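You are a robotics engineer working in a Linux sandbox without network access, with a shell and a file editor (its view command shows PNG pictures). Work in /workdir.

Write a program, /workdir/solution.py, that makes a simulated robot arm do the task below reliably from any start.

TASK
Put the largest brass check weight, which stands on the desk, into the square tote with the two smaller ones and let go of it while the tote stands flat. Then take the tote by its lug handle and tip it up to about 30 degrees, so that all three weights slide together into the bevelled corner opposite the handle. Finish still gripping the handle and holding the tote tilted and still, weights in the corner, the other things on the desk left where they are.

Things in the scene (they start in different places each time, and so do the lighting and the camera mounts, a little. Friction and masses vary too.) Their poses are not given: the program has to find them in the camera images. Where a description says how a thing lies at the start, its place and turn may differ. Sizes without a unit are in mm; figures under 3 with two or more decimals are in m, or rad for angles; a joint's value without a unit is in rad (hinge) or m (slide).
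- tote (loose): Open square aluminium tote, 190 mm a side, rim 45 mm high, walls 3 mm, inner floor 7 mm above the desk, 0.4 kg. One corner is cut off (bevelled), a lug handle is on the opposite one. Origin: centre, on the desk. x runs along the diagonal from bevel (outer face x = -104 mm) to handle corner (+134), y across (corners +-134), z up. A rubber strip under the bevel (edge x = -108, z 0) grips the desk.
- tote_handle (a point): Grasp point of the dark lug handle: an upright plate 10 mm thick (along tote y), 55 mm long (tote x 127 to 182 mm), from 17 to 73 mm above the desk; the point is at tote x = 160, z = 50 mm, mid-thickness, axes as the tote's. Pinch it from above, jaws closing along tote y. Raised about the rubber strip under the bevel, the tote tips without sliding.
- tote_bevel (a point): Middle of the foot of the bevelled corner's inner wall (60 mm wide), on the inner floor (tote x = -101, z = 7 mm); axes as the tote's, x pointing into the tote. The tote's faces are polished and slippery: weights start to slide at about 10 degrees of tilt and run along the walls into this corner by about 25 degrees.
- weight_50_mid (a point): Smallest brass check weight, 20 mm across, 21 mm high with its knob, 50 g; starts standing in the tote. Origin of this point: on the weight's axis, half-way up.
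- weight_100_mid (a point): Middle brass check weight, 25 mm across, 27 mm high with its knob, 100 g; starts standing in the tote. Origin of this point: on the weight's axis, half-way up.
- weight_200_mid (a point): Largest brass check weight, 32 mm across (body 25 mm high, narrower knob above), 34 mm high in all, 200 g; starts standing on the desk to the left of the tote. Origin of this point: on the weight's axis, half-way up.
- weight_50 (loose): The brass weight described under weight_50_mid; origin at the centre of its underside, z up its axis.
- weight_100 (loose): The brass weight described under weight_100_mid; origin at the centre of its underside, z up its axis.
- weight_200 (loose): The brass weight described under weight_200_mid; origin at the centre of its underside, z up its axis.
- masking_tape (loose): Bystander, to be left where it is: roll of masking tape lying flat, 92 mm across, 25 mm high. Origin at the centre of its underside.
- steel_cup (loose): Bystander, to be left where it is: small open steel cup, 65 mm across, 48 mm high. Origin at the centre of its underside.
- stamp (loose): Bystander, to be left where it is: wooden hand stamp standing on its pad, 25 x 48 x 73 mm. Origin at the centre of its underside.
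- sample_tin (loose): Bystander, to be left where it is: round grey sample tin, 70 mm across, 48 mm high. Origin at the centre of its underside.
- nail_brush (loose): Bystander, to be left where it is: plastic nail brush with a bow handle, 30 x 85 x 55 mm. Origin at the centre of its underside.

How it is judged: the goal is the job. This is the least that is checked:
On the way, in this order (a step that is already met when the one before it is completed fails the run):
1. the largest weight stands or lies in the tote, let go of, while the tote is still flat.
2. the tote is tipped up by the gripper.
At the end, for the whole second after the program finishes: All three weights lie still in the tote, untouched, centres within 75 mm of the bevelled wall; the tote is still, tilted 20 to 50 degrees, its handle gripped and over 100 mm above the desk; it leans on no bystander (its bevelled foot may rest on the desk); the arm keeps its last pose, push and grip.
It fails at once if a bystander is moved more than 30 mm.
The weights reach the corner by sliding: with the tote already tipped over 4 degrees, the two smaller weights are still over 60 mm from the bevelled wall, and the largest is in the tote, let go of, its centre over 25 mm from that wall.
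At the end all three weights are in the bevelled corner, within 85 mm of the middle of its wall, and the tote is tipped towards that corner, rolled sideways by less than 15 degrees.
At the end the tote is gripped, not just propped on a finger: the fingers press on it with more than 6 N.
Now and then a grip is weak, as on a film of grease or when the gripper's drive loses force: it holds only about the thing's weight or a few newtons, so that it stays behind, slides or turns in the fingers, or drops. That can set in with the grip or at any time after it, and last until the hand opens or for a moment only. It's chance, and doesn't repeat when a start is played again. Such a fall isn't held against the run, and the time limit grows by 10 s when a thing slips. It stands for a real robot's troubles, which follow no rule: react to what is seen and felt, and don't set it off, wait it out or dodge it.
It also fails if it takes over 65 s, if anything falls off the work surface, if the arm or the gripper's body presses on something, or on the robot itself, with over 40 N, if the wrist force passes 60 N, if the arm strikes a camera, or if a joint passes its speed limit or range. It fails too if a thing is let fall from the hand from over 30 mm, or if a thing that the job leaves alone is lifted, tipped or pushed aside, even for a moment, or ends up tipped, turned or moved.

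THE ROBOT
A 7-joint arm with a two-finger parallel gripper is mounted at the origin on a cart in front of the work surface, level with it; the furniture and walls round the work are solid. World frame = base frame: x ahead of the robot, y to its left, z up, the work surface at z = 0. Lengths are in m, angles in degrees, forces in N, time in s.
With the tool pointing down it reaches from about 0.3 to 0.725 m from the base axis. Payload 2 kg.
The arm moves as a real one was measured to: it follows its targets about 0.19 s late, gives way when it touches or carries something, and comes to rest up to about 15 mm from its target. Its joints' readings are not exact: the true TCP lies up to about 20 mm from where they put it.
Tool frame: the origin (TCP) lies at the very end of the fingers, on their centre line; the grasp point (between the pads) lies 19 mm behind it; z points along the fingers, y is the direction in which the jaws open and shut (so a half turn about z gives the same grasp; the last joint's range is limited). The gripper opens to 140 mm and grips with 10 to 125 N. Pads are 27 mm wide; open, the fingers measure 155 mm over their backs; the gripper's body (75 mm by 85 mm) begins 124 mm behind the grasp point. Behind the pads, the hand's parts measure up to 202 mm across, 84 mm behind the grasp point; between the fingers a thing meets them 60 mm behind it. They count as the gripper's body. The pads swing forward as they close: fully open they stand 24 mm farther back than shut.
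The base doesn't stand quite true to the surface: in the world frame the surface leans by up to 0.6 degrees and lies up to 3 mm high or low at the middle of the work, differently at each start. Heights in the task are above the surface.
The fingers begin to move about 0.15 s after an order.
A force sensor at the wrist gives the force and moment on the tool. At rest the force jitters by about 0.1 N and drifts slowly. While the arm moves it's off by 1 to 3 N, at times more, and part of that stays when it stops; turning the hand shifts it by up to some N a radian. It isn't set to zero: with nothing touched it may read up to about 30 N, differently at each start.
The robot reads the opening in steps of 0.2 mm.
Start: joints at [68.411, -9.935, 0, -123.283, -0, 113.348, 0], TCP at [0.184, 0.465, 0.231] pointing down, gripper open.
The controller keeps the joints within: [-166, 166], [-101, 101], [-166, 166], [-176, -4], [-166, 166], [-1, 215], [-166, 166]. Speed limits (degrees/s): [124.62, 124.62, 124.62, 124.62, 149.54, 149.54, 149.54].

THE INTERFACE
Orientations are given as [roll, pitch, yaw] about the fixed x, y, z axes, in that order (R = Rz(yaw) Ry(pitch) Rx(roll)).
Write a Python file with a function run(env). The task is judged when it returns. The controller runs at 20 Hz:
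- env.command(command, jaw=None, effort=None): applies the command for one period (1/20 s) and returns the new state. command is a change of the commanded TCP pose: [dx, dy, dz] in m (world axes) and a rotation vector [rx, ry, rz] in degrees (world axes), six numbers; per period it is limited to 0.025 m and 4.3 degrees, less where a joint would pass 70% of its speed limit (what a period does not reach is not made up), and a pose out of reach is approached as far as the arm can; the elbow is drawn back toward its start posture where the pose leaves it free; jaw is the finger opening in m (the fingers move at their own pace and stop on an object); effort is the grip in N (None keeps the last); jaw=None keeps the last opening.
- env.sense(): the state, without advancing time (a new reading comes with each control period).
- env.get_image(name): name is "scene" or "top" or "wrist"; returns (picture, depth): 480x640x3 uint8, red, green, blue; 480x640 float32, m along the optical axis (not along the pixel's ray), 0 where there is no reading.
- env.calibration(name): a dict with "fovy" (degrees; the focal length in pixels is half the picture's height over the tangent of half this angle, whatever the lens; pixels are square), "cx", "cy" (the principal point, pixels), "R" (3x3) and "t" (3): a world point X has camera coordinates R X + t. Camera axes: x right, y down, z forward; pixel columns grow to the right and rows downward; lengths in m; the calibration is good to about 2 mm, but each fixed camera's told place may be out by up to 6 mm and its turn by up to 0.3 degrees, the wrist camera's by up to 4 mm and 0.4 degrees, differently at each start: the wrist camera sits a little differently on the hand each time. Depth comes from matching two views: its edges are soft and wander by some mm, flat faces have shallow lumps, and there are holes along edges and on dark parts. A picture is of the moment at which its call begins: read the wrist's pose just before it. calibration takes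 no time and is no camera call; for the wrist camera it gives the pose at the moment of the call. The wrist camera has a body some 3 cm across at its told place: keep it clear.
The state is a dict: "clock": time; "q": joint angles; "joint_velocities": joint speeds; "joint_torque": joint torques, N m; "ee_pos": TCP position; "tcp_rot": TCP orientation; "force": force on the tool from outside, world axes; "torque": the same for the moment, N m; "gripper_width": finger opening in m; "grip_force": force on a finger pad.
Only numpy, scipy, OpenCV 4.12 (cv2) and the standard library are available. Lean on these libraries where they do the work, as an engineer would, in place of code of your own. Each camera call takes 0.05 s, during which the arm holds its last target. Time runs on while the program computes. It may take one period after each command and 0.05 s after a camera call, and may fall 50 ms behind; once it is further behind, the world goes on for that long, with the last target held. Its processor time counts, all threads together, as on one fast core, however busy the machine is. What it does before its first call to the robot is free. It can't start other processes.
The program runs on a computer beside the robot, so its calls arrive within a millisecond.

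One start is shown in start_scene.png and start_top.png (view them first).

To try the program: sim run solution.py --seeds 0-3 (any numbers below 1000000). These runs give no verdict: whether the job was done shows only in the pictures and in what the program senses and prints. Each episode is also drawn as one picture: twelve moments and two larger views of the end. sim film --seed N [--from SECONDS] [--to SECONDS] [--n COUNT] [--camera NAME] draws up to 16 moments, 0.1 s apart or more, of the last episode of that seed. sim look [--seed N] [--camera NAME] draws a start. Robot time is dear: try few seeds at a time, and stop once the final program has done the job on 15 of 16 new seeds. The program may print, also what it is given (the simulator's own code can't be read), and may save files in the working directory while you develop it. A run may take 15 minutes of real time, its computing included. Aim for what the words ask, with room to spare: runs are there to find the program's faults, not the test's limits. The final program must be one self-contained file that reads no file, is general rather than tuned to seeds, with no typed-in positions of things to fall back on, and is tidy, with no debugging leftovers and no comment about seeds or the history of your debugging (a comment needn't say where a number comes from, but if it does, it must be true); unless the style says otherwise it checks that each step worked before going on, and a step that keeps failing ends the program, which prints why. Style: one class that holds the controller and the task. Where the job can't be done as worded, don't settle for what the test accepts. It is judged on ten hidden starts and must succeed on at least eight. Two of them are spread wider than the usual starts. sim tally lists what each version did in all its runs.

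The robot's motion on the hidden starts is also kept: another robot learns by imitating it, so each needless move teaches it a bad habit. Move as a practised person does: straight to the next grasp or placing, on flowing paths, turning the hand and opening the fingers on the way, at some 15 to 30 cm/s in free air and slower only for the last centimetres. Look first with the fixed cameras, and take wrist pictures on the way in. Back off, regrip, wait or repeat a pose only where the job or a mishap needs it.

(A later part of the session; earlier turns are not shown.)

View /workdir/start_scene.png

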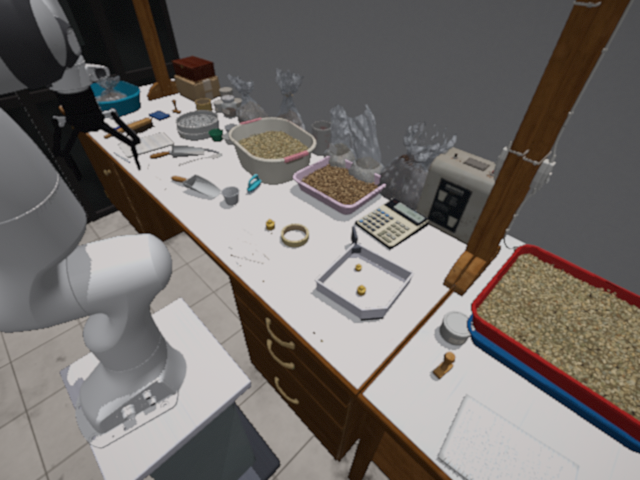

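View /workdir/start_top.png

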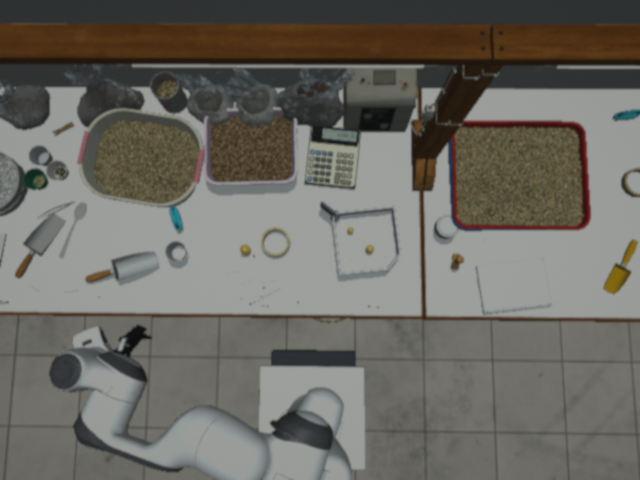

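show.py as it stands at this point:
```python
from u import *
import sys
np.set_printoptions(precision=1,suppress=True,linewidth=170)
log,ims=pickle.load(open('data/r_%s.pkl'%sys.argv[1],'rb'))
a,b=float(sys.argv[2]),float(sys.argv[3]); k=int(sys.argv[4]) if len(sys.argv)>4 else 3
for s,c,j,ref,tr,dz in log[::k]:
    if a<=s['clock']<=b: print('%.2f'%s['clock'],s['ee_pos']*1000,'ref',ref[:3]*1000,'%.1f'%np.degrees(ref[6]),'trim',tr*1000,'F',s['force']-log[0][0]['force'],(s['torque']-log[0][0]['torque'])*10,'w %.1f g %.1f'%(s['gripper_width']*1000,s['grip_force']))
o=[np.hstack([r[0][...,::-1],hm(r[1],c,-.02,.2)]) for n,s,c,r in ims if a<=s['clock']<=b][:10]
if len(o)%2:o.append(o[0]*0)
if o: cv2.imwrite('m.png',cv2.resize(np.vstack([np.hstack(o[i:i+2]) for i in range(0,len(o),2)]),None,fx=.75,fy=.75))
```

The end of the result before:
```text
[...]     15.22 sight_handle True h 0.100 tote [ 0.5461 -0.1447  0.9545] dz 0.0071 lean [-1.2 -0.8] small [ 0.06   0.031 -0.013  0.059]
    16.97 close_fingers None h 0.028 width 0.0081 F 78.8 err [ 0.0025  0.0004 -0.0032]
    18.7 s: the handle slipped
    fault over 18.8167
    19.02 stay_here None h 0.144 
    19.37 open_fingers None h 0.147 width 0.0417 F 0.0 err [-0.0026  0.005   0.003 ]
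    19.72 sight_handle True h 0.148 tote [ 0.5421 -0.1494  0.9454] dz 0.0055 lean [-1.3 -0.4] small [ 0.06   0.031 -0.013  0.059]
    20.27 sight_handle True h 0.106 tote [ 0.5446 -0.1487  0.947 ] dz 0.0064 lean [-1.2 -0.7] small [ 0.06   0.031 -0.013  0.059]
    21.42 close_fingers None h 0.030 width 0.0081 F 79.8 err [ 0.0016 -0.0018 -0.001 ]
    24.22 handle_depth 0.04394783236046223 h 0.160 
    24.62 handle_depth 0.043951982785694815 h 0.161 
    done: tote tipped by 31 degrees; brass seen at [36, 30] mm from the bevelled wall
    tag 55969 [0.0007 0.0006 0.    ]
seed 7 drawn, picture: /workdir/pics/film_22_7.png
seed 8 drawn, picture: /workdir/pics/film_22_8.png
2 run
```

View /workdir/pics/film_22_8.png

```bash
cd /workdir; python3 show.py 55969 7 15.5 4 | tail -42
```

View /workdir/m.png

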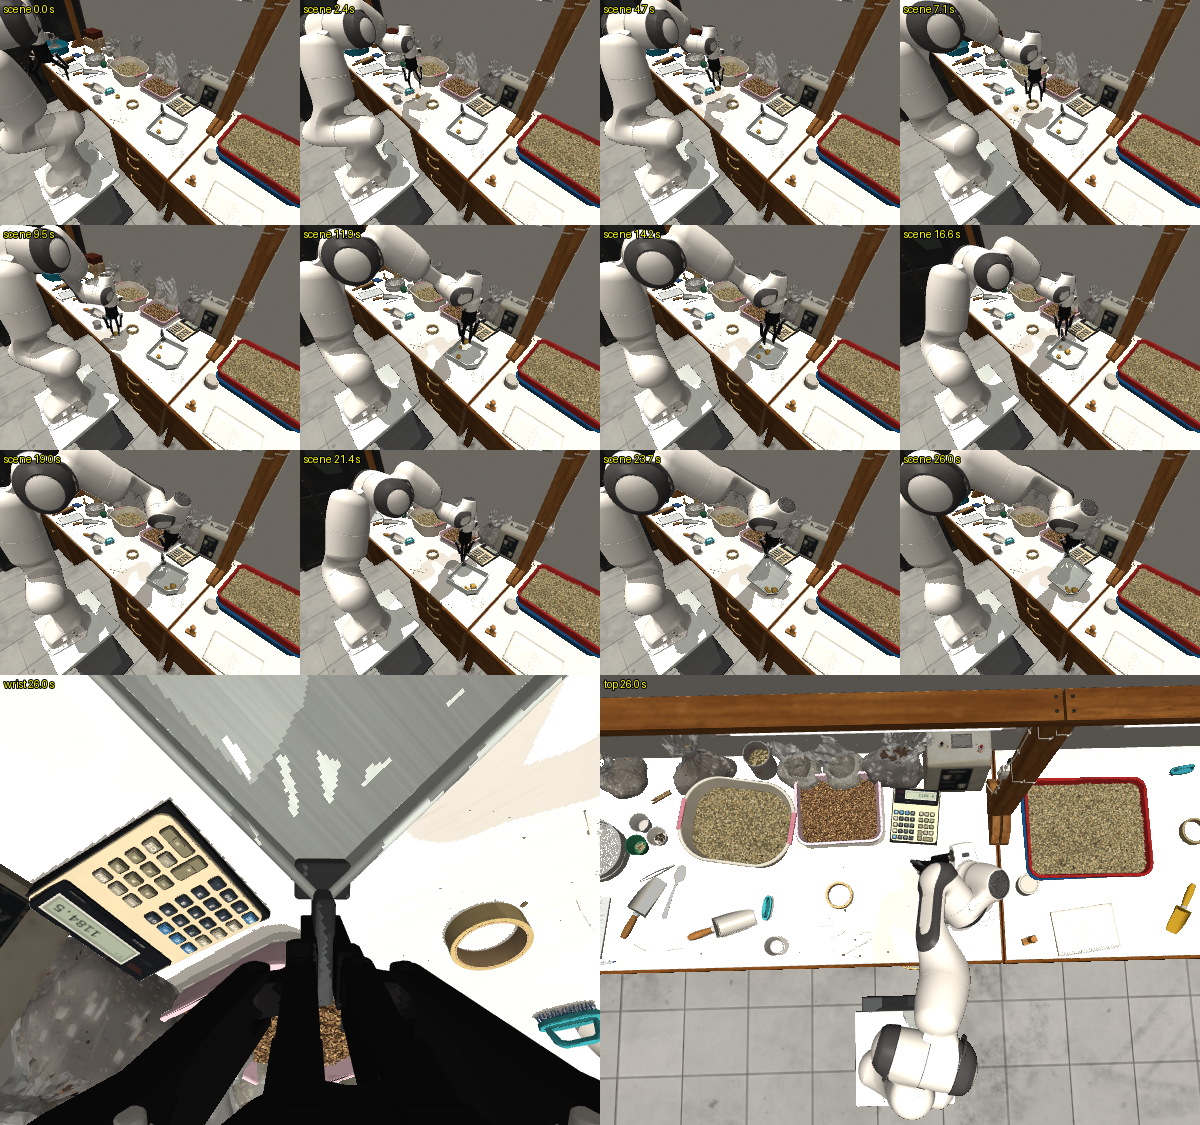

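```text
7.07 [519.8 102.1 113.8] ref [486.5 146.2 117.1] 0.0 trim [-7.3 -4.1  5. ] F [ 0.8  0.4 -1.5] [-1.1 -0.1 -0.1] w 62.0 g 0.0
7.27 [485.4 154.2 115.4] ref [454.4 193.1 117. ] 0.0 trim [-7.7 -4.6  5.5] F [-0.3  0.6 -1.8] [ 0.3  0.4 -0.1] w 62.0 g 0.0
7.47 [449.2 201.5 117.5] ref [431.  227.3 116.9] 0.0 trim [-7.5 -5.7  5.6] F [-1.6  3.   0.8] [ 1.   1.1 -0.1] w 62.0 g 0.0
7.72 [420.7 232.9 118.7] ref [423.6 240.1 113.7] 0.0 trim [-6.  -6.8  5.2] F [-2.1  2.7  0.1] [ 1.1  1.5 -0.1] w 62.0 g 0.0
7.92 [417.1 236.3 116.4] ref [426.3 242.1 100.5] 0.0 trim [-3.2 -6.3  4.4] F [-0.8  0.4  0.1] [-0.2  0.6 -0.2] w 62.0 g 0.0
8.12 [419.9 236.7 106.6] ref [427.7 243.3  79.8] 0.0 trim [-1.  -4.8  2.8] F [-1.9  1.5  0.7] [ 0.1  0.9 -0.2] w 62.0 g 0.0
8.37 [423.2 237.9  78.7] ref [428.  243.4  56. ] 0.0 trim [ 0.7 -3.1  0.8] F [-1.2  1.8 -1.1] [ 0.2  1.  -0.3] w 62.0 g 0.0
8.57 [425.4 239.4  56.9] ref [429.  243.8  34. ] 0.0 trim [ 1.9 -1.6 -0.5] F [-1.6  1.  -0.5] [ 0.2  0.9 -0.1] w 62.0 g 0.0
8.77 [426.9 241.3  34.7] ref [429.1 243.8  18.7] 0.0 trim [ 2.7 -0.6 -1.2] F [-1.   1.9 -0.3] [ 0.4  0.9 -0.2] w 62.0 g 0.0
8.97 [427.6 242.3  17.9] ref [429.1 243.8  13.2] 0.0 trim [ 3.4  0.2 -1.5] F [ 0.   1.4 -0.4] [ 0.3  0.8 -0.1] w 62.0 g 0.0
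9.17 [427.8 242.8  11.1] ref [429.1 243.8  13.2] 0.0 trim [ 4.1  0.8 -1. ] F [-0.8  1.1 -0.3] [ 0.3  0.8 -0.2] w 62.0 g 0.0
9.37 [429.  243.8  11.4] ref [429.1 243.8  13.2] 0.0 trim [4.6 1.2 0.2] F [-0.4  1.2 -0.4] [-0.5 -0.3 -0.2] w 34.5 g 39.6
9.57 [429.  243.8  11.4] ref [429.1 243.8  20.8] 0.0 trim [4.6 1.2 1.2] F [-1.1  1.7  0.2] [ 0.4  1.3 -0.2] w 34.5 g 39.6
9.77 [430.7 244.6  14.2] ref [429.1 243.8  48.9] 0.0 trim [4.6 1.1 2.1] F [-0.5  1.4 -2.8] [ 0.2  1.  -0.2] w 34.5 g 39.5
9.97 [434.5 245.3  36.6] ref [429.9 241.5  79.2] 0.0 trim [3.9 0.8 4.8] F [-0.9  0.9 -2.8] [ 0.3  1.2 -0.2] w 34.5 g 39.5
10.17 [438.4 242.3  72.1] ref [436.3 224.4  91.2] 0.0 trim [2.  0.5 8.1] F [-1.5  2.5 -1. ] [ 1.4  1.3 -0.1] w 34.5 g 39.5
10.37 [443.4 226.2  92.5] ref [448.1 192.4  91.2] 0.0 trim [-0.1 -0.   9.5] F [-1.   2.5 -1.4] [ 1.8  2.2 -0.3] w 34.5 g 39.5
10.57 [455.3 192.4  94.2] ref [464.5 148.2  91.2] 0.0 trim [-1.5 -0.7  8.8] F [-2.2  3.  -1.8] [ 1.5  1.6 -0.2] w 34.5 g 39.5
10.77 [470.4 143.2  92.1] ref [483.9  95.9  91.2] 0.0 trim [-2.5 -0.8  8.5] F [-1.1  1.3 -3.5] [ 0.7  1.2 -0.2] w 34.5 g 39.5
10.97 [484.   87.2  92.1] ref [504.6  40.3  91.2] 0.0 trim [-3.1 -0.2  8.4] F [-2.8  1.8 -2.7] [ 0.2  1.3 -0.2] w 34.5 g 39.5
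11.17 [498.9  30.7  95. ] ref [524.6 -13.8  91.2] 0.0 trim [-2.5  0.9  8.1] F [-0.9  1.6 -2.3] [-0.2  1.7 -0.3] w 34.5 g 39.5
11.37 [517.4 -21.1  96.7] ref [542.2 -61.3  91.2] 0.0 trim [-1.3  1.9  7.3] F [-0.8  0.  -2.6] [-0.3  1.5 -0.3] w 34.5 g 39.5
11.57 [534.6 -65.9  95.9] ref [555.9 -98.   91.2] 0.0 trim [0.4 2.7 6.3] F [-0.4  1.  -1.4] [-0.6  1.5 -0.3] w 34.5 g 39.5
11.82 [ 552.3 -106.9   93.5] ref [ 563.9 -120.9   91.2] 0.0 trim [2.2 3.1 5.3] F [-0.9 -0.2 -1.8] [-1.4  0.8 -0.2] w 34.5 g 39.5
12.02 [ 559.9 -123.7   90.9] ref [ 560.2 -133.2   86.7] 0.0 trim [4.3 3.2 4.9] F [-0.3  1.  -2.1] [-0.1  0.8 -0.2] w 34.5 g 39.5
12.22 [ 559.1 -133.2   85.4] ref [ 554.1 -138.9   74.5] 0.0 trim [5.3 3.6 5.1] F [-1.3  1.9 -2.2] [-0.   1.3 -0.3] w 34.5 g 39.5
12.47 [ 553.  -137.3   72.2] ref [ 553.8 -139.2   57.4] 0.0 trim [5.3 3.2 5.1] F [-0.4  1.3 -1.3] [-0.1  0.7 -0.1] w 34.5 g 39.5
12.67 [ 553.4 -138.1   58.9] ref [ 553.3 -140.1   39.2] 0.0 trim [5.7 2.6 3.9] F [-1.1  1.4 -1.6] [ 0.2  0.2 -0.2] w 34.5 g 39.5
12.87 [ 553.6 -139.1   40.4] ref [ 553.1 -140.5   25.1] 0.0 trim [5.6 2.3 3. ] F [-0.3  0.7 -2.3] [ 0.2  0.4 -0.2] w 34.5 g 39.5
13.07 [ 552.8 -140.4   24.2] ref [ 553.1 -140.5   18.5] 0.0 trim [5.6 2.  2.6] F [-0.7  1.1 -2.7] [ 0.1  0.6 -0.2] w 34.5 g 39.5
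13.27 [ 554.6 -140.6   19.3] ref [ 553.1 -140.5   18.2] 0.0 trim [5.6 2.  2.9] F [-1.   1.5 -1. ] [ 0.1  1.6 -0. ] w 34.5 g 39.6
13.52 [ 556.8 -141.    19.2] ref [ 553.1 -140.5   21.6] 0.0 trim [4.3 2.1 2.3] F [-0.9  1.  -0.2] [ 0.1  0.9 -0.2] w 50.0 g 0.0
13.72 [ 557.7 -140.9   20.5] ref [ 553.1 -140.5   45.9] 0.0 trim [2.8 2.3 2. ] F [-1.8  1.8 -1.5] [ 0.3  1.5 -0.3] w 50.0 g 0.0
13.92 [ 561.4 -139.8   38.5] ref [ 553.1 -140.5   81.7] 0.0 trim [1.2 2.3 3.2] F [-0.3  2.3 -1.2] [-0.1  1.2 -0.2] w 50.0 g 0.0
14.12 [ 561.4 -135.9   76.3] ref [ 563.3 -125.2  109.9] 0.0 trim [-0.7  1.9  5.3] F [-1.8  1.6 -0.3] [-0.9  1.8 -0.1] w 50.0 g 0.0
14.32 [ 568.7 -119.3  111.7] ref [589.7 -85.3 116.7] 0.0 trim [-2.3  0.8  6.2] F [-0.4  0.6  1.2] [-1.7  2.5 -0.1] w 50.0 g 0.0
14.52 [587.6 -78.5 125.2] ref [618.6 -41.7 116.7] 0.0 trim [-2.6  0.1  5.6] F [-0.8  1.1 -0. ] [-0.5  1.9 -0. ] w 50.0 g 0.0
14.77 [616.8 -23.7 123.2] ref [635.1 -16.9 116.7] 0.0 trim [-1.4 -1.1  3.8] F [-0.2  3.6 -1.5] [ 1.7  0.6 -0.2] w 50.0 g 0.0
14.97 [629.9 -10.7 117.5] ref [636.8 -15.  111. ] 0.0 trim [ 1.7 -3.9  2.2] F [-0.9  2.5 -0.1] [ 0.9  0.9 -0.3] w 42.1 g 0.0
15.17 [635.3 -13.1 110. ] ref [637.6 -14.6  95.5] 0.0 trim [ 3.2 -5.6  2.3] F [-0.3  1.6  0.1] [-0.3  0.7 -0.2] w 41.9 g 0.0
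15.42 [632.5 -14.6  92.4] ref [637.9 -14.4  74.7] 0.0 trim [ 4.2 -5.9  2.1] F [-0.4  1.7 -0.3] [ 0.1  0.9 -0.2] w 41.9 g 0.0
```

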